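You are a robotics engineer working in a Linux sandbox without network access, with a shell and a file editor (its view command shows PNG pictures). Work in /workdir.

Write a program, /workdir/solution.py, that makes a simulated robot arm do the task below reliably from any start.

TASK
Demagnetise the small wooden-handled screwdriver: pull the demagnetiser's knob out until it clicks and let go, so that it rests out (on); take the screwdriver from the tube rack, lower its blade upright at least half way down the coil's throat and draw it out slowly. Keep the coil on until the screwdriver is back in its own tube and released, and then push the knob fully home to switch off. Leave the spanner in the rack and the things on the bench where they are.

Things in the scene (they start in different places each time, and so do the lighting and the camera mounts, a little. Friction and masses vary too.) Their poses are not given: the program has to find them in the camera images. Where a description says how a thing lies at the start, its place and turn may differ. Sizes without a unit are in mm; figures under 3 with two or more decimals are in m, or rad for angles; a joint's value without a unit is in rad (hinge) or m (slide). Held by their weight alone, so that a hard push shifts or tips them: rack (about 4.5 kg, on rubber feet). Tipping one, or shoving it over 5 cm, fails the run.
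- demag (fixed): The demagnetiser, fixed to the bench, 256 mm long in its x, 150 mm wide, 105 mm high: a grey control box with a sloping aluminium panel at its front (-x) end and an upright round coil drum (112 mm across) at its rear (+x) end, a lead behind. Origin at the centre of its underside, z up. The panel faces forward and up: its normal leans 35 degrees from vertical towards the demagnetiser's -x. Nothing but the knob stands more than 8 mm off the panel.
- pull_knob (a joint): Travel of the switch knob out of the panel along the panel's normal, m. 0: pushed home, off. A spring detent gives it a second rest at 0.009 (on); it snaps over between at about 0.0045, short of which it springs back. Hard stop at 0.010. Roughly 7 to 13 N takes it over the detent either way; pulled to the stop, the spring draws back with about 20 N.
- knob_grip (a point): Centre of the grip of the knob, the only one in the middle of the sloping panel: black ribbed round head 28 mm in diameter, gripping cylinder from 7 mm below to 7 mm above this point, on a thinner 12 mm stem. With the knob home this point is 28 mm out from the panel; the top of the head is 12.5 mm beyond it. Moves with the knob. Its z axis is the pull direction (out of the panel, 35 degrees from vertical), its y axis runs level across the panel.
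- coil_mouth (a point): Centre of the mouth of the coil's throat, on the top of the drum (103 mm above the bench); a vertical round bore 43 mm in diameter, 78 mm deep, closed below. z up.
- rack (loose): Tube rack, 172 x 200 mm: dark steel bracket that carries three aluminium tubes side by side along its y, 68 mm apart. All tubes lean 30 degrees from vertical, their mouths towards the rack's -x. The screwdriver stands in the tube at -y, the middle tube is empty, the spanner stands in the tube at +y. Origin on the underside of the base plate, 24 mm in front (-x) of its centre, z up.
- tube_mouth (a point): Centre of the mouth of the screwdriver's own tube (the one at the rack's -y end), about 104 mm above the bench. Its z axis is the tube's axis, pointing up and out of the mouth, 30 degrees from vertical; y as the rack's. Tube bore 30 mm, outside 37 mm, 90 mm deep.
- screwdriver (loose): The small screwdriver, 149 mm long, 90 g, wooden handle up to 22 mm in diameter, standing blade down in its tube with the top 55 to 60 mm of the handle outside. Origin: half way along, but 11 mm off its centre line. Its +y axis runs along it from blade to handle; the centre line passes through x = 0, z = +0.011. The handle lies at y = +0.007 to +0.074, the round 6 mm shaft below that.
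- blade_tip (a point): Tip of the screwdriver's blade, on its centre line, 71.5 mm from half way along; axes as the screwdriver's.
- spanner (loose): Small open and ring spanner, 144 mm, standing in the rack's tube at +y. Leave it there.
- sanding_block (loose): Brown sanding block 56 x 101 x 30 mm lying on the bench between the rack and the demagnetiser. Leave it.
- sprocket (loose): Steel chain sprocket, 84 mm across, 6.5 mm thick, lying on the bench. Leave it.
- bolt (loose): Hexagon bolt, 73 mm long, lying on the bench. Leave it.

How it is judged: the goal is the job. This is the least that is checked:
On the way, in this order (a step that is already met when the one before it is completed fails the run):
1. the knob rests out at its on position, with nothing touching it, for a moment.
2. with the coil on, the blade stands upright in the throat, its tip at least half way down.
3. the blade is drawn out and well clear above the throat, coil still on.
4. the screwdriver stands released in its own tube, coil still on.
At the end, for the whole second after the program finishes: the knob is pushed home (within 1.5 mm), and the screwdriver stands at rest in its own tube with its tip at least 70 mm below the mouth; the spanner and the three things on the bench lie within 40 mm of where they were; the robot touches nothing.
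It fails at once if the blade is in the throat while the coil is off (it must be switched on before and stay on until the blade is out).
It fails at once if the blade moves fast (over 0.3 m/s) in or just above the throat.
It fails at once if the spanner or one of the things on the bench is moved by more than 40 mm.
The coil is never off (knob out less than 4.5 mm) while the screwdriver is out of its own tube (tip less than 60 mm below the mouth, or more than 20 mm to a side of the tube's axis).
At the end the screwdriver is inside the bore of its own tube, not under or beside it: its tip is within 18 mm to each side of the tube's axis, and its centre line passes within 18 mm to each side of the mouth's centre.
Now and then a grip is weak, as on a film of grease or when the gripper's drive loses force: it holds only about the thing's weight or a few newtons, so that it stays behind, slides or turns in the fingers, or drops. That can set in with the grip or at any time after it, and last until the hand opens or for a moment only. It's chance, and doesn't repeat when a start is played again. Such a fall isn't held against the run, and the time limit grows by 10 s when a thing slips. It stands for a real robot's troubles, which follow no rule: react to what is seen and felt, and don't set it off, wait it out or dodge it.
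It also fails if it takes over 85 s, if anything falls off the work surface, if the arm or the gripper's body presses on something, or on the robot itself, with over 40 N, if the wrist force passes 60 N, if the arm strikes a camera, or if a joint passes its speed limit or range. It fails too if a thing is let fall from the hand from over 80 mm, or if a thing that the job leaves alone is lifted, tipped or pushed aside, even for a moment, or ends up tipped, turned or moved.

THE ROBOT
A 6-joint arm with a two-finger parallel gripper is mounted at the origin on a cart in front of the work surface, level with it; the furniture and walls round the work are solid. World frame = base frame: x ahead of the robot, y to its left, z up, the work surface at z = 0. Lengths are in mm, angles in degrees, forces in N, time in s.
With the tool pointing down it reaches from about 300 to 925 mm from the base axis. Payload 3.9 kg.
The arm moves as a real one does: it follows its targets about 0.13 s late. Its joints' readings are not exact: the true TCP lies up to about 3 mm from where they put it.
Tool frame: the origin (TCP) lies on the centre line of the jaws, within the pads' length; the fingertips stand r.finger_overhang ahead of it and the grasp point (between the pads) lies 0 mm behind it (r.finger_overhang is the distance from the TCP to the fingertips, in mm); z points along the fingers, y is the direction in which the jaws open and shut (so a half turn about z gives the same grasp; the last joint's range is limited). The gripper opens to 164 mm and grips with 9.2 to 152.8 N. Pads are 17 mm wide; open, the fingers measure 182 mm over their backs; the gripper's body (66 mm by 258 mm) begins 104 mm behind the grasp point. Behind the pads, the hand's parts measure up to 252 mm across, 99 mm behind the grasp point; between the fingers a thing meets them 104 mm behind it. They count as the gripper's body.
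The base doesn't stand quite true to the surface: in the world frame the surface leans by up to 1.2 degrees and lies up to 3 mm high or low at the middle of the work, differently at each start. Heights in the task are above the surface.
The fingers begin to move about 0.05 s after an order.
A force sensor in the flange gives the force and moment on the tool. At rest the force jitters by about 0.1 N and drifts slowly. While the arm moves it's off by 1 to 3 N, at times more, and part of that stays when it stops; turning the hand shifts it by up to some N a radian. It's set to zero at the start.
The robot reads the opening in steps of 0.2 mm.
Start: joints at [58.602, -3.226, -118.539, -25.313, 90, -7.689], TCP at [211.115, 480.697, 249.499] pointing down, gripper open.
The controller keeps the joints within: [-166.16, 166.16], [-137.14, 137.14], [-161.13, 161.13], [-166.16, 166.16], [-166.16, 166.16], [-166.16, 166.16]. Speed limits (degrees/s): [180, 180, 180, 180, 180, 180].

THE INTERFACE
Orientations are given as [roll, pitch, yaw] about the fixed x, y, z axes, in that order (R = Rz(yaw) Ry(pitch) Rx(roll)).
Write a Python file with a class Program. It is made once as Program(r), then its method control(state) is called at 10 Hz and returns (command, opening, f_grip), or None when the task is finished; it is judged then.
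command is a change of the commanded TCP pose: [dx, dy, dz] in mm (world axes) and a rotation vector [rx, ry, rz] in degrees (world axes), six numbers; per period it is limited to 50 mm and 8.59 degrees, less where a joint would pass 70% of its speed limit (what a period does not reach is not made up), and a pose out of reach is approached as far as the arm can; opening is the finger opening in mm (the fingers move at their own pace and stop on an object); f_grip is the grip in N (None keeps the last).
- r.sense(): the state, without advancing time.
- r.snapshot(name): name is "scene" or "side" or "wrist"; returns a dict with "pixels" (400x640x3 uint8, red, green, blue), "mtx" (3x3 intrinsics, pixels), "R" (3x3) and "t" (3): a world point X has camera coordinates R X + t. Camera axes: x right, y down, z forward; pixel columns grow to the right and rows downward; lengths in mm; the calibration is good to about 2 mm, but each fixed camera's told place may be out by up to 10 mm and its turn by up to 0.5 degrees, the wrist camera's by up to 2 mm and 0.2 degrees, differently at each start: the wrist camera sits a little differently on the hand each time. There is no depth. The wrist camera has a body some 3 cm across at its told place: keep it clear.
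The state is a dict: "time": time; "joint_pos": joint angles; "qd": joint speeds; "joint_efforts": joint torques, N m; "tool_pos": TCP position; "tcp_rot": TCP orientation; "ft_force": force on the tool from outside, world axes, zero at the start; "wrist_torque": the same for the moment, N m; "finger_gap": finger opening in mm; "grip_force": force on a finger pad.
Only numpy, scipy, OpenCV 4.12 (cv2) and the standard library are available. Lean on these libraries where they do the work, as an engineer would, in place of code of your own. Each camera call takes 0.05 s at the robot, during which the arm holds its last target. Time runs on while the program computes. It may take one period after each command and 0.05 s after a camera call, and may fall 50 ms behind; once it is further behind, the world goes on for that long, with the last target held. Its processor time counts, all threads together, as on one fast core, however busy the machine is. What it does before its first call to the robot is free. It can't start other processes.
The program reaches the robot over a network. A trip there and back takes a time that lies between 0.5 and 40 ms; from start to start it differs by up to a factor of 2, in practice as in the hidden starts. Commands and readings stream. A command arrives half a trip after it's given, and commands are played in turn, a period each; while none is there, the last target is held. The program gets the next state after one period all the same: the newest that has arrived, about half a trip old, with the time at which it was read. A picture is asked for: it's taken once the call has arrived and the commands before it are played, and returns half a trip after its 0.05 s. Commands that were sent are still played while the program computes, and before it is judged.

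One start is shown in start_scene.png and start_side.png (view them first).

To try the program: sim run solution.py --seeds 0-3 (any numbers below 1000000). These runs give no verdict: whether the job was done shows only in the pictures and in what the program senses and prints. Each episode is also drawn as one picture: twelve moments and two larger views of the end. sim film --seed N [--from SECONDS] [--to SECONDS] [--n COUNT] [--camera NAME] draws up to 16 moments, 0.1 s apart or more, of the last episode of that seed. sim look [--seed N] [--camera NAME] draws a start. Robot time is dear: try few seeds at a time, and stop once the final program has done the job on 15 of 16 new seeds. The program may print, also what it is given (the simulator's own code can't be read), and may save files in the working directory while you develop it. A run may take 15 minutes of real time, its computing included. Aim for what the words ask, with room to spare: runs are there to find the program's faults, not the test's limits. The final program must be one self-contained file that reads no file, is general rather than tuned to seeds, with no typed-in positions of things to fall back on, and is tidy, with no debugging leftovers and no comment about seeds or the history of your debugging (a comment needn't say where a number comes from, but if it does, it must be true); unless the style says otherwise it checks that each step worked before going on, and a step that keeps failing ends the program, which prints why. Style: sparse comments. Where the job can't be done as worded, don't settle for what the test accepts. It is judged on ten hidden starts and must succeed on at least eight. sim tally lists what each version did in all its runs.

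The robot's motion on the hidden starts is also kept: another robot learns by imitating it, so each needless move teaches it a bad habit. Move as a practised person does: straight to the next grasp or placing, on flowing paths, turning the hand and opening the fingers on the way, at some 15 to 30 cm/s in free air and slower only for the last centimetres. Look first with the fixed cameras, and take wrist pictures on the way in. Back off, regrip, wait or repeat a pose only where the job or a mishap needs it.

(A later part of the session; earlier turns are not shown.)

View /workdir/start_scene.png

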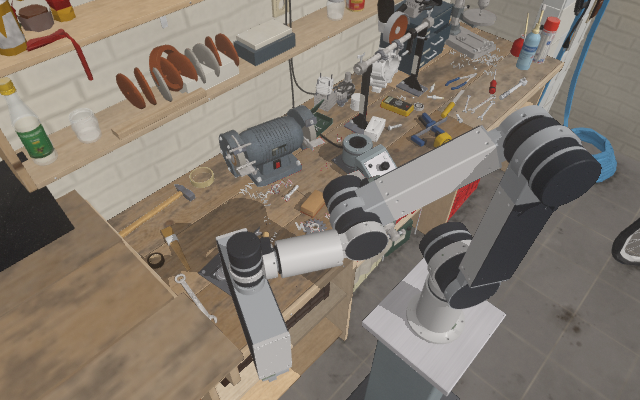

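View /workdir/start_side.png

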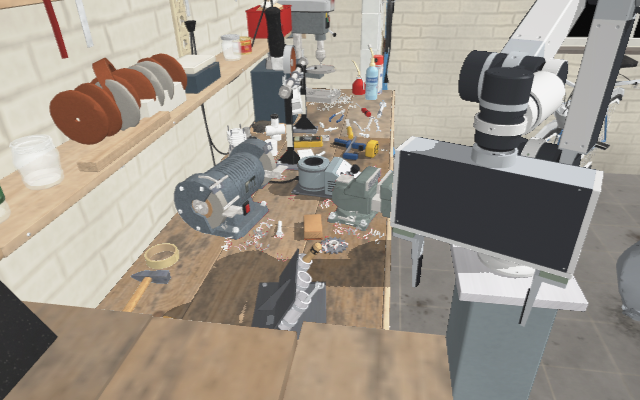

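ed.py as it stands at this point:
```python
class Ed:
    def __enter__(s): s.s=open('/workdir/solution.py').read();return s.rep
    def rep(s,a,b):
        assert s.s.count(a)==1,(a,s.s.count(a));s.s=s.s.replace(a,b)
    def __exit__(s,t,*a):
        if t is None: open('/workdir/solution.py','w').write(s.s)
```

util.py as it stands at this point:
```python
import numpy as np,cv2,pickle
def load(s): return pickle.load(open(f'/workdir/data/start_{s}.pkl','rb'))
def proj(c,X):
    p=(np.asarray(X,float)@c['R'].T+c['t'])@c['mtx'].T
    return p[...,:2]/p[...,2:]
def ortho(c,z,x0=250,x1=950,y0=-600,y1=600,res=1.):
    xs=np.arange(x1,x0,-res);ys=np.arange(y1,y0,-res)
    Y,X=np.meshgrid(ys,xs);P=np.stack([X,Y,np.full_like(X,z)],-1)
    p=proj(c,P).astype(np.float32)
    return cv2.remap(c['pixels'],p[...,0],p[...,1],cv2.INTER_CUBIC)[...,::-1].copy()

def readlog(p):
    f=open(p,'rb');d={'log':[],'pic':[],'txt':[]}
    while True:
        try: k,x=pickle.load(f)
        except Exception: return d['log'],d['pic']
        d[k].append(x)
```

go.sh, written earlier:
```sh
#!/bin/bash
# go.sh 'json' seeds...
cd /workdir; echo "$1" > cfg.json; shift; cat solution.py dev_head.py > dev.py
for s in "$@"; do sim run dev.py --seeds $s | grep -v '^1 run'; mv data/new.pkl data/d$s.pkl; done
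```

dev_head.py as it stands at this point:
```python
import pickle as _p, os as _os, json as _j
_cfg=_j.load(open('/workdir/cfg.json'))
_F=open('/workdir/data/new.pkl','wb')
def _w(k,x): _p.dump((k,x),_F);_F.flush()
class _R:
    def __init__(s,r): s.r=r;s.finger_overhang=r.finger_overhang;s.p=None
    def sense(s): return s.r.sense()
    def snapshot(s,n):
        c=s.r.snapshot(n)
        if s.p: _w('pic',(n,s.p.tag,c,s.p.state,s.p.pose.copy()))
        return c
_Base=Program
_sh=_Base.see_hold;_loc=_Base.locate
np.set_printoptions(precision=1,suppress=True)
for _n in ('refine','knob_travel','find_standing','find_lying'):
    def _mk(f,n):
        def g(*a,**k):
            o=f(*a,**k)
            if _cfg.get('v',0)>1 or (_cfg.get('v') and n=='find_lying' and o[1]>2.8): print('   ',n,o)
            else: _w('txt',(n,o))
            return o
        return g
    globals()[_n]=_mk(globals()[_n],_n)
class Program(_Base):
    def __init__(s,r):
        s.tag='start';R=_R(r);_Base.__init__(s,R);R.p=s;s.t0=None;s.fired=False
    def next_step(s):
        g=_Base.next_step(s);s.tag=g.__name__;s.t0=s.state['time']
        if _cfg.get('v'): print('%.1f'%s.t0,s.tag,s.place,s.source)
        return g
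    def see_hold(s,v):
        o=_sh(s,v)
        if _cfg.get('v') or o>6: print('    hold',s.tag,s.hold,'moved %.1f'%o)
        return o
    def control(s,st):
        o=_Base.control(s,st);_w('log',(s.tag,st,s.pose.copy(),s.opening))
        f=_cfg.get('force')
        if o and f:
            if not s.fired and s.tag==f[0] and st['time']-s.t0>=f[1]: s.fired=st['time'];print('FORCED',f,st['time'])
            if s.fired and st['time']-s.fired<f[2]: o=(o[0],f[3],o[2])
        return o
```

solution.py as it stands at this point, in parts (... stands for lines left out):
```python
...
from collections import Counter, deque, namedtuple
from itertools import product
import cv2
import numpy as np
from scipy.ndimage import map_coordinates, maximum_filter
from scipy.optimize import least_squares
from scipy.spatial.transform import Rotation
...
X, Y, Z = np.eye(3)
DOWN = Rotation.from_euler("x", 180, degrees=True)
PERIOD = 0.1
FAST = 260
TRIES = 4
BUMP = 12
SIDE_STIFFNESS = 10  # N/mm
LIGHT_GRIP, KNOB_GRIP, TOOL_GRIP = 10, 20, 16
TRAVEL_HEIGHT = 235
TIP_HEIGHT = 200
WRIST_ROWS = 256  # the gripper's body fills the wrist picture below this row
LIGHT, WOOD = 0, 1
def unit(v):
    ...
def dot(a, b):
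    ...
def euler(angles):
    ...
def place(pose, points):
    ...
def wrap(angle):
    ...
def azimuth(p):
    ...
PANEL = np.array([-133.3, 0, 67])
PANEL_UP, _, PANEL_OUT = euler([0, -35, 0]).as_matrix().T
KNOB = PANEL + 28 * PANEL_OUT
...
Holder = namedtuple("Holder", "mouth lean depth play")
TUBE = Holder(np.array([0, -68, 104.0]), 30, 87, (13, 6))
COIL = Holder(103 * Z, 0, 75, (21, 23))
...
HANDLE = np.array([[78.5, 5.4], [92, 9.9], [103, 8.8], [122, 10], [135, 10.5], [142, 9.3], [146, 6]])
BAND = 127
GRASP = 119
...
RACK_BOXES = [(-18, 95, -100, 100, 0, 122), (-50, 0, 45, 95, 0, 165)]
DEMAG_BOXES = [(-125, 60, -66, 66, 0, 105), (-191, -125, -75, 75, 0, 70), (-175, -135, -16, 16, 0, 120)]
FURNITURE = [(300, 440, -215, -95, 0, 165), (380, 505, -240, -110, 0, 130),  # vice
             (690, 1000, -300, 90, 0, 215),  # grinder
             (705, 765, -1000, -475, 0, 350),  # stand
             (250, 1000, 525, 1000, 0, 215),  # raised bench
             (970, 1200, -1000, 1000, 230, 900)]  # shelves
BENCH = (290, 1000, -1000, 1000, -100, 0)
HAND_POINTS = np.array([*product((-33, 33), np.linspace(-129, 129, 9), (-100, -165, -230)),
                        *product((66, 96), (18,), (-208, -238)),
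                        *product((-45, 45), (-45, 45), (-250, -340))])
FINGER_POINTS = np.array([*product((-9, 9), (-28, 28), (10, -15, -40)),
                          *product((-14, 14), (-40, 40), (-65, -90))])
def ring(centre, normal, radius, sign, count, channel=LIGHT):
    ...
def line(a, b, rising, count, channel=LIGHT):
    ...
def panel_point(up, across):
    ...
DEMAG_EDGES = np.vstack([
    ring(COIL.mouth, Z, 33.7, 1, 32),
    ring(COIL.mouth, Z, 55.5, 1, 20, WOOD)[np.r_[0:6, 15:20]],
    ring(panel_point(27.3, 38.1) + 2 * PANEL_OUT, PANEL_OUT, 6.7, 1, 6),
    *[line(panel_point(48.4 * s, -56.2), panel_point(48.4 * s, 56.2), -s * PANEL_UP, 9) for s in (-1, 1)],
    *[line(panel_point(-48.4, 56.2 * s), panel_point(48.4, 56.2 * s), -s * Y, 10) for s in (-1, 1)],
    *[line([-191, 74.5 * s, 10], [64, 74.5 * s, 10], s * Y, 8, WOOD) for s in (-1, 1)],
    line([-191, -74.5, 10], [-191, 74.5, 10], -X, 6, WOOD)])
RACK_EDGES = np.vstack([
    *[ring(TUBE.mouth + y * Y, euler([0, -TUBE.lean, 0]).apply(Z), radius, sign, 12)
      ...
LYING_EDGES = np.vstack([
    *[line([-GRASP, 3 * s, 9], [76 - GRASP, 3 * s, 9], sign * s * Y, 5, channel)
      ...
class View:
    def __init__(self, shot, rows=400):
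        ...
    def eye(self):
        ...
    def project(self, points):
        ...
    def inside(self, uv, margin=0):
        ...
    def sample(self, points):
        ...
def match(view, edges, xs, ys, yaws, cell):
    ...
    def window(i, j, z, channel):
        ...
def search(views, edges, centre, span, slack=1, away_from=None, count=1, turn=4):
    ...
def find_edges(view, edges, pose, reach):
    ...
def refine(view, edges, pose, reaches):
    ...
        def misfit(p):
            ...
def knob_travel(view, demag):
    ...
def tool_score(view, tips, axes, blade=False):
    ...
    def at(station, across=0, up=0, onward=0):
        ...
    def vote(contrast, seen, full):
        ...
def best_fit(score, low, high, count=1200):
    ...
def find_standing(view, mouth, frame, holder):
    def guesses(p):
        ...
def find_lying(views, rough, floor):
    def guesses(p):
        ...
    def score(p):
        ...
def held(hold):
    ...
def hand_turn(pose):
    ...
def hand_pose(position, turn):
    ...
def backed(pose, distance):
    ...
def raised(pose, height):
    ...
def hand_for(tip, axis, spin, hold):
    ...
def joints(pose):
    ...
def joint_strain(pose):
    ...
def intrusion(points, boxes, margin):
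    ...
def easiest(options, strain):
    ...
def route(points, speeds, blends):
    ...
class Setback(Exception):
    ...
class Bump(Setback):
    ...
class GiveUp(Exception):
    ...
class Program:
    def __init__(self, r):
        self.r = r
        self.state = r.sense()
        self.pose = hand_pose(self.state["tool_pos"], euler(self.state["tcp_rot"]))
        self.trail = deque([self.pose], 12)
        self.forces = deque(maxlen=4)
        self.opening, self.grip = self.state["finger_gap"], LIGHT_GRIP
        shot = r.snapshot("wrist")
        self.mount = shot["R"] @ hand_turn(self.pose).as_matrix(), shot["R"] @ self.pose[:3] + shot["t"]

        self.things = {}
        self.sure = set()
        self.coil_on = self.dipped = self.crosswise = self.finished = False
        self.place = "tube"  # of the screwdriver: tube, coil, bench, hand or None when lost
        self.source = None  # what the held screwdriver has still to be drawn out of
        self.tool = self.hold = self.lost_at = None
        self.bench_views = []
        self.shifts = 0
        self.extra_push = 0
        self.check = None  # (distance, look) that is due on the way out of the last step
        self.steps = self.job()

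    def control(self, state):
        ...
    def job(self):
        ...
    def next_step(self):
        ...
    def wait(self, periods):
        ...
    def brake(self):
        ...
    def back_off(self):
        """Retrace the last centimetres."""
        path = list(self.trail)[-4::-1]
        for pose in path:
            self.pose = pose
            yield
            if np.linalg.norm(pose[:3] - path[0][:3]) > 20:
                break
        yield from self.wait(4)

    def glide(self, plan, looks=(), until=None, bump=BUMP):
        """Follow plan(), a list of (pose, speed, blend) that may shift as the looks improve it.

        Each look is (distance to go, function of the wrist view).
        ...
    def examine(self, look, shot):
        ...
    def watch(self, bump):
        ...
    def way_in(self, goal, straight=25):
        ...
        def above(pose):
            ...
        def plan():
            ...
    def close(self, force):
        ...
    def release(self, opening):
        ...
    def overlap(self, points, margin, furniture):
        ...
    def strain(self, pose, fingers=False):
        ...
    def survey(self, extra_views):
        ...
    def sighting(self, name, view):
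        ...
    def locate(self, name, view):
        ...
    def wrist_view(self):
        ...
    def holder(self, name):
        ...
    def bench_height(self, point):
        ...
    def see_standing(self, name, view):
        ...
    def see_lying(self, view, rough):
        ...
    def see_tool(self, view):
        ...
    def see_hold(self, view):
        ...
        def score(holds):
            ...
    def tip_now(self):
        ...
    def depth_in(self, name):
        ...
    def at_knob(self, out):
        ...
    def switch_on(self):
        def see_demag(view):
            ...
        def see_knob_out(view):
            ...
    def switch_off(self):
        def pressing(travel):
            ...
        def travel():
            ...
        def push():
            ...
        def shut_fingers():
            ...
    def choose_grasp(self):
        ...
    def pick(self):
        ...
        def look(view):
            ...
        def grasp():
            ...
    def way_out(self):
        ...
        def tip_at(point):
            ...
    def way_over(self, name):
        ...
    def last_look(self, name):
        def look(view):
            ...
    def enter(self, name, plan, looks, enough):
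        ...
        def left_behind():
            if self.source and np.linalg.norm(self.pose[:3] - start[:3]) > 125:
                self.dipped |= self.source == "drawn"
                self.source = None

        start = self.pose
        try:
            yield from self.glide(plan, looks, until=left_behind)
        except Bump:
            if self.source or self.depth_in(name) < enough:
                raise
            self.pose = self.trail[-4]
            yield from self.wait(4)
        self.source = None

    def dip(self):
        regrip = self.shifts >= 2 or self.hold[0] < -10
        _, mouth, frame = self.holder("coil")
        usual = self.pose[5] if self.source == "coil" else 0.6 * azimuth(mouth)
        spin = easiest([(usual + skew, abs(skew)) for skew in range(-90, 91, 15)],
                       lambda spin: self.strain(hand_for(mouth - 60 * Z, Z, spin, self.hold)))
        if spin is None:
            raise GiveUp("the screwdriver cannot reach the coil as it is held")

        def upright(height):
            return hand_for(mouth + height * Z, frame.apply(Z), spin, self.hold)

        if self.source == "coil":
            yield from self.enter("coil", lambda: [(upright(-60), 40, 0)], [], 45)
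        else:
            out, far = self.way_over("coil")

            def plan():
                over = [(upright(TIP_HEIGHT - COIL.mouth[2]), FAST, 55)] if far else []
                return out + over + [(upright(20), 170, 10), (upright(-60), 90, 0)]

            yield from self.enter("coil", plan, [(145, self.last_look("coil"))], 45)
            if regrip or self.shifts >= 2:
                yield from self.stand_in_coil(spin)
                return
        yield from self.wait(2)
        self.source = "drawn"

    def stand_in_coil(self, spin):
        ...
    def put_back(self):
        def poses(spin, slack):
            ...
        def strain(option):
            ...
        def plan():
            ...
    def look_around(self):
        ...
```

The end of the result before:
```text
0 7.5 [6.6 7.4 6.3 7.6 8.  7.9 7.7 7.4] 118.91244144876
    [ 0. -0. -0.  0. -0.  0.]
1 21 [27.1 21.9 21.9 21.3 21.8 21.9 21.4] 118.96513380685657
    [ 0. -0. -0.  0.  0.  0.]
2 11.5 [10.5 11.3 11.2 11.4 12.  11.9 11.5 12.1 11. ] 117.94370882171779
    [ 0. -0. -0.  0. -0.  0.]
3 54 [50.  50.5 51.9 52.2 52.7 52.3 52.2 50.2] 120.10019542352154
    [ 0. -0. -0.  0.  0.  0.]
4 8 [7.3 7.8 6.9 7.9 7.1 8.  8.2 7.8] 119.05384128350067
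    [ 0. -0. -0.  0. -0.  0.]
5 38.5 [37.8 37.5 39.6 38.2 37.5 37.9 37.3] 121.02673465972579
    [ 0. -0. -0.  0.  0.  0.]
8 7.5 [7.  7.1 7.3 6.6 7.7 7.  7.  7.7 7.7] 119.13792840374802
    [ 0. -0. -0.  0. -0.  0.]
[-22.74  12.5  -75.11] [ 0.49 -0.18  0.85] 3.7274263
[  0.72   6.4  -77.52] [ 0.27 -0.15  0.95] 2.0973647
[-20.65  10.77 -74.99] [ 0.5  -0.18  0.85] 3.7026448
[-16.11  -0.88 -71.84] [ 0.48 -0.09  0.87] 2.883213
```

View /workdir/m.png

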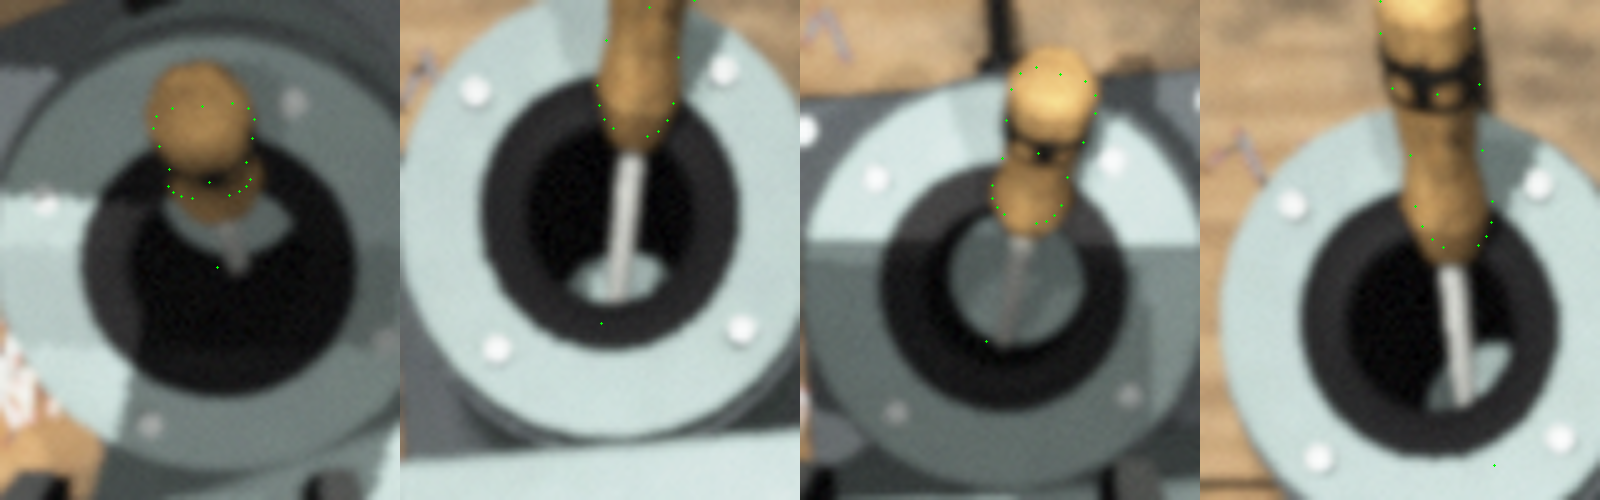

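```bash
cd /workdir; python3 - <<'E'
from ed import Ed
with Ed() as rep:
    rep('''        yield from self.wait(4)

    def glide''','''        yield from self.wait(4)
        if np.linalg.norm(self.state["tool_pos"] - self.pose[:3]) > 5:
            self.pose = hand_pose(self.state["tool_pos"], euler(self.state["tcp_rot"]))
            self.trail = deque([self.pose] * 4, 12)

    def glide''')
    rep("self.trail = deque([self.pose], 12)","self.trail = deque([self.pose] * 4, 12)")
    rep('''        regrip = self.shifts >= 2 or self.hold[0] < -10
        _, mouth, frame = self.holder("coil")
        usual = self.pose[5] if self.source == "coil" else''','''        _, mouth, frame = self.holder("coil")
        in_throat = self.source in ("coil", "drawn")
        usual = self.pose[5] if in_throat else''')
    rep('''        if self.source == "coil":
            yield from''','''        if in_throat:
            yield from''')
    rep('''            if regrip or self.shifts >= 2:
                yield from self.stand_in_coil(spin)
                return
        yield from self.wait(2)
        self.source = "drawn"
''','''        if self.shifts >= 2 or self.hold[0] < -10:
            yield from self.stand_in_coil(spin)
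        else:
            yield from self.wait(2)
            self.source = "drawn"
''')
s=open('dev_head.py').read().replace("        g=_Base.next_step(s);","        if _cfg.get('regrip') and s.place=='hand' and not s.fired: s.shifts=2;s.fired=True\n        g=_Base.next_step(s);");open('dev_head.py','w').write(s)
E
f(){ ./go.sh "$@" | grep -v 'drawn, pic\|printed:\|find_lying' | sed 's/(forces smoothed.*limit)//'; }
f '{"v":1,"force":["dip",3.0,0.25,26]}' 4 22; f '{"v":1,"force":["put_back",3.1,0.25,26]}' 15;  f '{"v":1,"force":["switch_on",3.5,1.3,40]}' 17; f '{"v":1,"regrip":1}' 12; f '{"v":1,"force":["put_back",3.5,0.05,20.9]}' 19
```

```text
seed 4: ran (51.83 s, 0.68 s of it while the program computed)
  peaks : {'wrist_N': 18.92, 'joint_speed': 0.52}
    0.1 switch_on tube None
    4.9 pick tube None
    9.9 dip hand tube
        hold dip [  8.4 117.   -0.1  -0.6] moved 2.2
    FORCED ['dip', 3.0, 0.25, 26] 12.95
    13.4 s: the screwdriver slipped out of the fingers
    13.8 look_around None None
    15.8 pick bench None
    20.3 put_back hand bench
    26.0 look_around None None
    28.7 pick tube None
    30.8 dip hand tube
        hold dip [  8.5 117.   -0.1  -0.8] moved 2.3
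        hold dip [  8.4 116.6  -0.3   0.3] moved 1.2
    36.6 put_back hand drawn
        hold put_back [  8.7 116.4   0.   -1. ] moved 1.6
    44.5 switch_off tube None
    Done: the screwdriver is demagnetised and in its tube, and the coil is off.
seed 22: ran (16.28 s, 0.23 s of it while the program computed)
  peaks : {'wrist_N': 9.4, 'joint_speed': 0.42}
    0.1 switch_on tube None
    6.5 pick tube None
    10.4 dip hand tube
        hold dip [  7.9 116.9  -0.4  -0.5] moved 2.2
    FORCED ['dip', 3.0, 0.25, 26] 13.5083
        hold dip [  7.6 119.4   0.9   0.4] moved 2.8
    14.0 s: the screwdriver slipped out of the fingers
    14.3 look_around None None
    14.6 pick coil None
    Giving up: the screwdriver lies where the hand cannot get at it
seed 15: ran (39.7 s, 0.39 s of it while the program computed)
  peaks : {'wrist_N': 40.74, 'joint_speed': 0.44}
    0.1 switch_on tube None
    4.8 pick tube None
    9.9 dip hand tube
        hold dip [  4.4 115.9  -1.5  -2.6] moved 9.8
        hold dip [  1.2 115.7  -2.1  -1.9] moved 7.1
    15.9 put_back hand drawn
    FORCED ['put_back', 3.1, 0.25, 26] 19.1083
    19.6 s: the screwdriver slipped out of the fingers
    19.9 look_around None None
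    20.2 pick bench None
    24.7 put_back hand bench
    30.2 look_around None None
    32.3 switch_off tube None
    Done: the screwdriver is demagnetised and in its tube, and the coil is off.
seed 17: ran (34.28 s, 0.24 s of it while the program computed)
  peaks : {'wrist_N': 16.95, 'joint_speed': 0.31}
    0.1 switch_on tube None
    FORCED ['switch_on', 3.5, 1.3, 40] 3.625
    4.5 pick tube None
    5.1 s: the knob did not stay out
    5.4 switch_on tube None
    7.9 pick tube None
    12.9 dip hand tube
        hold dip [  8.3 117.1   0.1  -0.7] moved 2.1
        hold dip [  8.4 116.6   0.1  -0.5] moved 0.6
    18.7 put_back hand drawn
        hold put_back [  7.8 116.7   0.5  -1.2] moved 1.0
    26.7 switch_off tube None
    Done: the screwdriver is demagnetised and in its tube, and the coil is off.
seed 12: ran (36.86 s, 0.26 s of it while the program computed)
  peaks : {'wrist_N': 9.54, 'joint_speed': 0.49}
    0.1 switch_on tube None
    6.7 pick tube None
    10.7 dip hand tube
        hold dip [ 24.8 118.9  -0.3  -1.5] moved 3.8
        hold dip [ 25.  118.8  -0.3  -1. ] moved 0.6
    18.1 pick coil None
    20.2 dip hand coil
    22.6 put_back hand drawn
        hold put_back [  8.9 117.1   0.   -0.5] moved 2.7
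    30.0 switch_off tube None
    Done: the screwdriver is demagnetised and in its tube, and the coil is off.
seed 19: ran (28.82 s, 0.28 s of it while the program computed)
  peaks : {'wrist_N': 11.11, 'joint_speed': 0.41}
    0.1 switch_on tube None
    6.6 pick tube None
    10.5 dip hand tube
        hold dip [  9.8 117.2  -0.5  -2. ] moved 4.2
        hold dip [  9.9 117.3  -0.6  -1.7] moved 0.4
    15.4 put_back hand drawn
    FORCED ['put_back', 3.5, 0.05, 20.9] 18.9333
        hold put_back [ 10.3 117.7  -1.1  -2.3] moved 0.8
    22.5 switch_off tube None
    Done: the screwdriver is demagnetised and in its tube, and the coil is off.
```

```bash
cd /workdir; python3 -c "
from util import *
np.set_printoptions(precision=1,suppress=True)
log,_=readlog('data/d15.pkl');F=np.array([l[1]['ft_force'] for l in log]);i=np.linalg.norm(F-np.median(F,0),axis=1).argmax()
for l in log[i-5:i+6]: print(l[0],'%.1f'%l[1]['time'],l[2][:3],l[1]['tool_pos'],l[1]['ft_force'],l[1]['finger_gap'])"; sed -n '/^class Setback/,$p' solution.py
```

```text
switch_on 3.4 [459.1 291.9  95.2] [458.4 292.2 102.1] [ 0.8 -2.9  0.8] 49.91
switch_on 3.5 [459.1 291.9  95.2] [459.  292.2  97.8] [ 1.5 -3.2  0.8] 49.91
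switch_on 3.7 [459.1 291.9  95.2] [459.4 292.3  96. ] [ 0.4 -2.7  1.1] 48.825
switch_on 3.8 [459.1 291.9  95.2] [459.4 292.3  95.9] [ 0.4 -2.8  1.4] 37.324
switch_on 3.9 [458.2 291.7  96.5] [459.3 289.8  95.3] [-14.3 -20.   16.4] 29.078
switch_on 4.0 [456.9 291.6  98.1] [459.3 289.1  95.3] [-22.2 -22.2  26. ] 27.559
switch_on 4.1 [455.7 291.4  99.8] [459.  289.   95.6] [ -0.1 -14.   -0.2] 27.559
switch_on 4.2 [454.5 291.2 101.4] [458.2 289.1  96.7] [  3.4 -10.7  -4.1] 27.559
switch_on 4.3 [453.6 291.  102.6] [457.1 289.2  98.3] [ 1.7 -8.1 -2.5] 27.559
switch_on 4.4 [453.6 291.  102.6] [455.8 289.5 100.1] [-1.8 -8.   2.1] 27.559
switch_on 4.5 [453.6 291.  102.6] [454.8 289.7 101.6] [-3.9 -7.7  4. ] 27.559
class Setback(Exception):
    """A step did not work; the job carries on from what is now known."""


class Bump(Setback):
    pass


class GiveUp(Exception):
    pass


class Program:
    def __init__(self, r):
        self.r = r
        self.state = r.sense()
        self.pose = hand_pose(self.state["tool_pos"], euler(self.state["tcp_rot"]))
        self.trail = deque([self.pose] * 4, 12)
        self.forces = deque(maxlen=4)
        self.opening, self.grip = self.state["finger_gap"], LIGHT_GRIP
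        shot = r.snapshot("wrist")
        self.mount = shot["R"] @ hand_turn(self.pose).as_matrix(), shot["R"] @ self.pose[:3] + shot["t"]

        self.things = {}
        self.sure = set()
        self.coil_on = self.dipped = self.crosswise = self.finished = False
        self.place = "tube"  # of the screwdriver: tube, coil, bench, hand or None when lost
        self.source = None  # what the held screwdriver has still to be drawn out of
        self.tool = self.hold = self.lost_at = None
        self.bench_views = []
        self.shifts = 0
        self.extra_push = 0
        self.check = None  # (distance, look) that is due on the way out of the last step
        self.steps = self.job()

    def control(self, state):
        self.state = state
        self.forces.append(state["ft_force"])
        sent = self.trail[-1]
        if np.allclose(sent, self.pose):
            try:
                next(self.steps)
            except StopIteration:
                return None
            except GiveUp as reason:
                print(f"Giving up: {reason}")
                return None
            sent = self.trail[-1]
        # The robot drops whatever part of a command passes its limits, so stay within them.
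        step = self.pose - sent
        excess = max(1, np.linalg.norm(step[:3]) / 45, np.linalg.norm(step[3:]) / 7,
                     np.abs(wrap(joints(self.pose) - joints(sent))).max() / 10)
        self.trail.append(sent + step / excess)
        spin = (hand_turn(self.trail[-1]) * hand_turn(sent).inv()).as_rotvec(degrees=True)
        return np.r_[step[:3] / excess, spin], self.opening, self.grip

    def job(self):
        self.survey([])
        setbacks = Counter()
        while not self.finished:
            try:
                yield from self.next_step()
            except Setback as setback:
                print(f"{self.state['time']:.1f} s: {setback}")
                setbacks[str(setback)] += 1
                yield from self.back_off() if isinstance(setback, Bump) else self.brake()
                if setbacks[str(setback)] >= TRIES:
                    raise GiveUp(f"{setback}, {TRIES} times")
        print("Done: the screwdriver is demagnetised and in its tube, and the coil is off.")

    def next_step(self):
        if self.dipped and self.place == "tube":
            return self.switch_off()
        if not self.coil_on:
            return self.switch_on()
        if self.place is None:
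            return self.look_around()
        if self.place != "hand":
            return self.pick()
        # Picked off the bench, it is held crosswise and goes to its tube for a fresh grip.
        if self.crosswise:
            return self.put_back()
        if (self.dipped or self.source == "drawn") and self.source != "coil" and self.shifts < 2:
            return self.put_back()
        return self.dip()

    # -- Moving

    def wait(self, periods):
        for _ in range(periods):
            yield

    def brake(self):
        step = self.trail[-1] - self.trail[-2]
        for share in (0.6, 0.25, 0):
            self.pose = self.pose + share * step
            yield

    def back_off(self):
        """Retrace the last centimetres."""
        path = list(self.trail)[-4::-1]
        for pose in path:
            self.pose = pose
            yield
            if np.linalg.norm(pose[:3] - path[0][:3]) > 20:
                break
        yield from self.wait(4)
        if np.linalg.norm(self.state["tool_pos"] - self.pose[:3]) > 5:
            self.pose = hand_pose(self.state["tool_pos"], euler(self.state["tcp_rot"]))
            self.trail = deque([self.pose] * 4, 12)

    def glide(self, plan, looks=(), until=None, bump=BUMP):
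        """Follow plan(), a list of (pose, speed, blend) that may shift as the looks improve it.

        Each look is (distance to go, function of the wrist view).
        """
        poses, speeds, blends = zip(*plan())
        points = np.vstack([self.pose, poses])
        weights = route(points, speeds, blends[:-1])
        gone = np.cumsum(np.linalg.norm(np.diff(np.vstack([self.pose, weights @ points])[:, :3], axis=0), axis=1))
        due = sorted([(gone[-1] - left, look) for left, look in looks], key=lambda item: item[0])
        if self.check:
            due.insert(0, self.check)
        taken = None
        for k, w in enumerate(weights):
            self.watch(bump)
            if until and until():
                return
            if taken:
                self.examine(*taken)
            taken = None
            if due and k and gone[k - 1] >= due[0][0]:
                taken = due.pop(0)[1], self.r.snapshot("wrist")
            points[1:] += (np.array([p for p, _, _ in plan()]) - points[1:]) * max(0.4, 1 / (len(weights) - k))
            self.pose = w @ points
            yield
        if taken:
            self.examine(*taken)

    def examine(self, look, shot):
        if self.check and look is self.check[1]:
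            self.check = None
        look(View(shot, WRIST_ROWS))

    def watch(self, bump):
        if self.place == "hand" and self.state["finger_gap"] < 14:
            self.place, self.check, self.lost_at = None, None, self.tip_now()
            raise Setback("the screwdriver slipped out of the fingers")
        if np.linalg.norm(self.forces[-1] - self.forces[0]) > bump:
            raise Bump("the hand ran into something")

    def way_in(self, goal, straight=25):
        """Plan for the empty hand: out along the fingers, over the clutter, in along the fingers."""
        start = self.pose
        near = np.linalg.norm(start[:3] - backed(goal(), 60)[:3]) < 75 and np.abs(start - goal())[3:].max() < 15

        def above(pose):
            steep = -hand_turn(pose).apply(Z)[2]
            return backed(pose, np.clip((TRAVEL_HEIGHT - pose[2]) / steep, 0, 170 if steep > 0.8 else 70))

        def plan():
            end = goal()
            out, over = ((raised(above(p), TRAVEL_HEIGHT), FAST, 80) for p in (start, end))
            legs = [] if near else [over] if start[2] > TRAVEL_HEIGHT - 10 else [out, over]
            return legs + [(backed(end, straight), 190, 8), (end, 70, 0)]
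        return plan

    def close(self, force):
        self.opening, self.grip = 8, force
        yield from self.wait(3)
        for _ in range(8):
            gap = self.state["finger_gap"]
            if self.state["grip_force"] > 0.7 * force:
                break
            yield
            if abs(gap - self.state["finger_gap"]) < 0.5:
                break

    def release(self, opening):
        self.opening = opening
        yield from self.wait(3)
        self.forces = deque([self.forces[-1]], 4)

    def overlap(self, points, margin, furniture):
        total = intrusion(points, furniture, margin)
        for pose, boxes in ((self.things["rack"], RACK_BOXES), (self.things["demag"], DEMAG_BOXES)):
            total += intrusion(euler(pose[3:]).inv().apply(points - pose[:3]), boxes, margin)
        return total

    def strain(self, pose, fingers=False):
        turn = hand_turn(pose)
        total = joint_strain(pose) + self.overlap(turn.apply(HAND_POINTS) + pose[:3], 10, FURNITURE + [BENCH])
        return total + (self.overlap(turn.apply(FINGER_POINTS) + pose[:3], 2, FURNITURE) if fingers else 0)

    # -- Seeing

    def survey(self, extra_views):
        views = [View(self.r.snapshot(name)) for name in ("side", "scene")] + extra_views
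        bench = (510, -60, 0), (165, 460, 28)
        if "demag" not in self.sure:
            self.things["demag"], = search(views, DEMAG_EDGES, *bench, slack=7)
        if "rack" not in self.sure:
            self.things["rack"], = search(views, RACK_EDGES, *bench, slack=7, away_from=self.things["demag"])

    def sighting(self, name, view):
        edges = {"demag": DEMAG_EDGES, "rack": RACK_EDGES}[name]
        pose = self.things[name]
        found, fit = refine(view, edges, pose, (2, 2)) if name in self.sure else (pose, 0)
        if fit < 0.7:
            rough, = search([view], edges, pose[[0, 1, 5]], (48, 96, 12))
            fits = [refine(view, edges, rough, reaches) for reaches in ((5, 3, 2), (3, 2, 2, 2))]
            found, fit = max(fits + [(found, fit)], key=lambda result: result[1])
        if fit >= 0.55:
            self.sure.add(name)
            return found
        if name not in self.sure:
            self.survey([view])
            raise Setback(f"the {name} is not where the fixed cameras put it")
        return pose

    def locate(self, name, view):
        self.things[name] = self.sighting(name, view)

    def wrist_view(self):
        return View(self.r.snapshot("wrist"), WRIST_ROWS)

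    def holder(self, name):
        """Its shape, the centre of its mouth and the mouth's frame."""
        shape, pose = (TUBE, self.things["rack"]) if name == "tube" else (COIL, self.things["demag"])
        return shape, place(pose, shape.mouth), euler(pose[3:]) * euler([0, -shape.lean, 0])

    def bench_height(self, point):
        rack, demag = self.things["rack"], self.things["demag"]
        ends = sorted([rack, demag], key=lambda pose: pose[1])
        return np.interp(point[1], [p[1] for p in ends], [p[2] for p in ends])

    def see_standing(self, name, view):
        shape, mouth, frame = self.holder(name)
        tool, score = find_standing(view, mouth, frame, shape)
        if score > 2:
            self.place, self.tool = name, tool
        return score > 2

    def see_lying(self, view, rough):
        found = [find_lying(self.bench_views + [view], pose, self.bench_height(pose))
                 for pose in rough if self.overlap(pose[None, :3] + 15 * Z, 0, FURNITURE) == 0]
        tool, score = max(found, key=lambda result: result[1], default=(None, 0))
        if score > 3.3:
            self.place, self.tool = "bench", tool
            self.bench_views = [view]
        return score > 3.3

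    def see_tool(self, view):
        if self.place == "bench":
            tip, axis = self.tool
            seen = self.see_lying(view, [np.r_[tip + GRASP * axis, 0, 0, azimuth(axis)]])
        else:
            if self.place == "tube":
                self.locate("rack", view)
            seen = self.see_standing(self.place, view)
        if not seen:
            was, self.place, self.lost_at = self.place, None, self.tool[0]
            raise Setback(f"the screwdriver is not to be seen at the {was}")

    def see_hold(self, view):
        """Measure the hold anew, and return how far the tip has moved in the hand."""
        view.R, view.t = self.mount
        old = self.hold

        def score(holds):
            slide, shift = (holds - old)[:, 1:3].T
            return tool_score(view, *held(holds)) - 0.3 * np.tanh((slide / 7) ** 2) - 0.7 * np.tanh((shift / 5) ** 2)

        low = [max(old[0] - 60, -40), old[1] - 12, old[2] - 6, -3.5]
        high = [old[0] + 30, 148, old[2] + 6, 3.5]
        hold, value = best_fit(score, low, high, 2500)
        if value > 1.5:
            self.hold = hold
        return np.linalg.norm(held(self.hold)[0] - held(old)[0])

    def tip_now(self):
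        return self.state["tool_pos"] + euler(self.state["tcp_rot"]).apply(held(self.hold)[0])

    def depth_in(self, name):
        _, mouth, frame = self.holder(name)
        return (mouth - self.tip_now()) @ frame.apply(Z)

    # -- The switch

    def at_knob(self, out):
        demag = self.things["demag"]
        return np.r_[place(demag, KNOB + out * PANEL_OUT), 0, -12, demag[5]]

    def switch_on(self):
        def see_demag(view):
            self.locate("demag", view)

        def see_knob_out(view):
            if knob_travel(view, self.sighting("demag", view)) < 6:
                self.coil_on = False
                raise Setback("the knob did not stay out")

        self.opening = 50
        yield from self.glide(self.way_in(lambda: self.at_knob(0)), [(190, see_demag), (55, see_demag)])
        yield from self.wait(1)
        free = self.forces[-1]
        at_rest = self.wrist_view()
        yield from self.close(LIGHT_GRIP)
        if 24 < self.state["finger_gap"] < 32:
            jaws = hand_turn(self.pose).apply(Y)
            centring = np.clip((self.forces[-1] - free) @ jaws / SIDE_STIFFNESS, -2, 2) * jaws
            self.grip = KNOB_GRIP
            yield from self.glide(lambda: [(self.at_knob(9) + np.r_[centring, 0, 0, 0], 25, 0)], bump=45)
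            yield from self.wait(1)
        yield from self.release(46)
        see_demag(at_rest)
        self.coil_on, self.check = True, (35, see_knob_out)

    def switch_off(self):
        def pressing(travel):
            return backed(self.at_knob(12.5 + travel), self.r.finger_overhang)

        def travel():
            return (self.state["tool_pos"] - pressing(0)[:3]) @ out

        def push():
            return (self.forces[-1] - free) @ out

        def shut_fingers():
            if not self.check:
                self.opening = 0

        out = euler(self.things["demag"][3:]).apply(PANEL_OUT)
        yield from self.glide(self.way_in(lambda: pressing(14), 15), until=shut_fingers)
        free = np.mean(self.forces, 0)
        yield from self.glide(lambda: [(pressing(2 - self.extra_push), 14, 0)], bump=25,
                              until=lambda: travel() < 13 and push() > 2.5)
        felt = push() > 2.5
        # The finger feels the knob about a millimetre into its 9 mm of travel.
        home = np.clip(travel() - 7.3, -1 - self.extra_push, 3.5 - self.extra_push)
        yield from self.glide(lambda: [(pressing(home), 14, 0)], bump=45, until=lambda: push() > 16)
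        yield from self.wait(1)
        yield from self.glide(lambda: [(backed(pressing(home), 75), 190, 0)], bump=45)
        yield from self.wait(1)
        view = self.wrist_view()
        if not felt or knob_travel(view, self.sighting("demag", view)) > 3:
            self.extra_push += 1.5
            self.locate("demag", view)
            raise Setback("the knob did not go home")
        self.finished = True

    # -- The screwdriver

    def choose_grasp(self):
        tip, axis = self.tool
        if self.place == "bench":
            grasp = tip + GRASP * axis
            shift = min(grasp[2] - self.bench_height(grasp) - 17, -5)
            options = [((azimuth(-axis) + skew, np.array([angle, GRASP, shift, 0])), abs(angle - 55) + 2 * abs(skew))
                       for angle in range(45, 91, 5) for skew in (0, -15, 15)]
        else:
            ahead = self.things["rack"][5] if self.place == "tube" else 0.6 * azimuth(tip)
            options = [((ahead + skew, np.array([angle, GRASP, 0, 0])), abs(angle - 8) + abs(skew))
                       for angle in range(-10, 35, 3) for skew in (0, -30, 30)]
        best = easiest(options, lambda option: self.strain(hand_for(tip, axis, *option), self.place == "bench"))
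        if best is None:
            raise GiveUp("the screwdriver lies where the hand cannot get at it")
        return best

    def pick(self):
        if self.tool is None:
            _, mouth, frame = self.holder("tube")
            self.tool = mouth + frame.apply([8, 0, -TUBE.depth]), (frame * euler([0, -6, 0])).apply(Z)
        spin, hold = self.choose_grasp()
        source = self.place

        def look(view):
            nonlocal spin, hold
            self.see_tool(view)
            if source != "bench":
                spin, hold = self.choose_grasp()

        def grasp():
            return hand_for(*self.tool, spin, hold)

        self.opening = 44
        if source == "bench":
            self.opening = 38
            yield from self.glide(self.way_in(lambda: backed(grasp(), 10), 45), [(130, look), (60, look)])
            free = self.forces[-1]
            yield from self.glide(lambda: [(grasp(), 9, 0)], bump=45,
                                  until=lambda: np.linalg.norm(self.forces[-1] - free) > 5)
            if np.linalg.norm(self.forces[-1] - free) > 5:
                self.pose = backed(self.trail[-3], 1.5)
        else:
            yield from self.glide(self.way_in(grasp), [(200, look), (65, look)])
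        yield from self.wait(1)
        yield from self.close(TOOL_GRIP)
        self.place, self.source, self.hold, self.shifts = "hand", source, hold, 0
        self.crosswise = source == "bench"
        self.check = (95, self.see_hold) if source == "tube" else None

    def way_out(self):
        """Plan that takes the held screwdriver clear of where it is, without turning it."""
        start, source = self.pose, self.source
        tip = start[:3] + hand_turn(start).apply(held(self.hold)[0])

        def tip_at(point):
            return start + np.r_[point - tip, 0, 0, 0]

        if source == "tube":
            _, mouth, frame = self.holder("tube")
            clear = mouth + frame.apply([0, 0, 30])
            return [(tip_at(clear), 170, 20), (tip_at(np.r_[clear[:2], TIP_HEIGHT]), FAST, 50)]
        if source == "drawn":
            _, mouth, _ = self.holder("coil")
            return [(tip_at(mouth + 25 * Z), 40, 5), (tip_at(mouth + 130 * Z), 180, 40)]
        return [(tip_at(np.r_[tip[:2], TIP_HEIGHT + 15]), 200, 50)] if tip[2] < TIP_HEIGHT - 20 else []

    def way_over(self, name):
        """The way out, and whether the tip has still to be brought over the holder."""
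        _, mouth, _ = self.holder(name)
        near = self.source is None and np.linalg.norm((self.tip_now() - mouth)[:2]) < 70
        return ([], False) if near else (self.way_out(), True)

    def last_look(self, name):
        def look(view):
            if name == "tube":
                self.locate("rack", view)
            if self.see_hold(view) > 8:
                self.shifts += 1
                raise Setback("the screwdriver moved in the fingers")
        return look

    def enter(self, name, plan, looks, enough):
        """Carry the screwdriver into a holder; a touch from depth `enough` on is the bottom."""
        def left_behind():
            if self.source and np.linalg.norm(self.pose[:3] - start[:3]) > 125:
                self.dipped |= self.source == "drawn"
                self.source = None

        start = self.pose
        try:
            yield from self.glide(plan, looks, until=left_behind)
        except Bump:
            if self.source or self.depth_in(name) < enough:
                raise
            self.pose = self.trail[-4]
            yield from self.wait(4)
        self.source = None

    def dip(self):
        _, mouth, frame = self.holder("coil")
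        in_throat = self.source in ("coil", "drawn")
        usual = self.pose[5] if in_throat else 0.6 * azimuth(mouth)
        spin = easiest([(usual + skew, abs(skew)) for skew in range(-90, 91, 15)],
                       lambda spin: self.strain(hand_for(mouth - 60 * Z, Z, spin, self.hold)))
        if spin is None:
            raise GiveUp("the screwdriver cannot reach the coil as it is held")

        def upright(height):
            return hand_for(mouth + height * Z, frame.apply(Z), spin, self.hold)

        if in_throat:
            yield from self.enter("coil", lambda: [(upright(-60), 40, 0)], [], 45)
        else:
            out, far = self.way_over("coil")

            def plan():
                over = [(upright(TIP_HEIGHT - COIL.mouth[2]), FAST, 55)] if far else []
                return out + over + [(upright(20), 170, 10), (upright(-60), 90, 0)]

            yield from self.enter("coil", plan, [(145, self.last_look("coil"))], 45)
        if self.shifts >= 2 or self.hold[0] < -10:
            yield from self.stand_in_coil(spin)
        else:
            yield from self.wait(2)
            self.source = "drawn"

    def stand_in_coil(self, spin):
        """Lean the screwdriver on the throat's near rim and let go, to take a fresh grip."""
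        _, mouth, _ = self.holder("coil")
        ahead = euler([0, 0, spin]).apply(X)
        self.tool = mouth + 10 * ahead - 71 * Z, unit(71 * Z - 20 * ahead)
        yield from self.enter("coil", lambda: [(hand_for(*self.tool, spin, self.hold), 60, 0)], [], 45)
        yield from self.wait(1)
        self.place = "coil"
        yield from self.release(44)
        start = self.pose
        yield from self.glide(lambda: [(backed(start, 70), 170, 0)])

    def put_back(self):
        def poses(spin, slack):
            _, mouth, frame = self.holder("tube")
            axis = (frame * euler([0, slack, 0])).apply(Z)
            tips = [mouth + frame.apply([0, 0, out]) for out in (45, 10)] + [mouth - (TUBE.depth - 6) * axis]
            return [hand_for(tip, axis, spin, self.hold) for tip in tips]

        def strain(option):
            return max(map(self.strain, poses(*option)))

        yaw = self.things["rack"][5]
        option = easiest([((yaw + skew, slack), abs(skew) + 2 * abs(slack))
                          for skew in range(-75, 46, 15) for slack in (0, 5, -6)], strain)
        if option is None:
            self.shifts = 2
            raise Setback("the screwdriver cannot reach its tube as it is held")
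        out, far = self.way_over("tube")

        def plan():
            lined_up, entry, seated = poses(*option)
            rise = TIP_HEIGHT - (TUBE.mouth[2] + 45 * np.cos(np.radians(TUBE.lean)))
            over = [(raised(lined_up, lined_up[2] + rise), FAST, 50)] if far else []
            return out + over + [(lined_up, 190, 15), (entry, 120, 5), (seated, 90, 0)]

        # With a crosswise hold the camera sees neither the hold's angle nor the tube's mouth.
        yield from self.enter("tube", plan, [] if self.crosswise else [(160, self.last_look("tube"))], 70)
        yield from self.wait(1)
        if not self.crosswise and not self.see_standing("tube", self.wrist_view()):
            self.source, self.shifts = "tube", 2
            raise Setback("the screwdriver did not go into its tube")
        self.place, self.lost_at = None if self.crosswise else "tube", self.tip_now()
        yield from self.release(44)
        self.check = None if self.crosswise else (55, self.see_tool)

    def look_around(self):
        """Find the screwdriver after it has left the fingers: first from here, then from above."""
        self.opening = 44
        yield from self.wait(3)
        y = np.clip(self.lost_at[1], -450, 300)
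        along_bench = [(400, v) for v in sorted((-400, -60, 260), key=lambda v: abs(v - y))]
        low = self.pose[2] < 160
        for post in ([] if low else [None]) + [(370, y), (560, y)] + along_bench:
            if post:
                start, end = self.pose, np.r_[post, 270, 0, -8, 0]
                rise = [(raised(backed(start, 50), TRAVEL_HEIGHT), FAST, 50)] if start[2] < TRAVEL_HEIGHT - 10 else []
                yield from self.glide(lambda: rise + [(end, FAST, 0)])
                yield from self.wait(1)
            view = self.wrist_view()
            if any(self.see_standing(name, view) for name in ("tube", "coil")):
                return
            self.bench_views = []
            rough = search([view], LYING_EDGES, (520, np.clip(view.eye[1], -300, 220), 0), (225, 270, 177),
                           count=8, turn=6)
            if self.see_lying(view, rough):
                return
        raise GiveUp("the screwdriver is nowhere to be seen")
```

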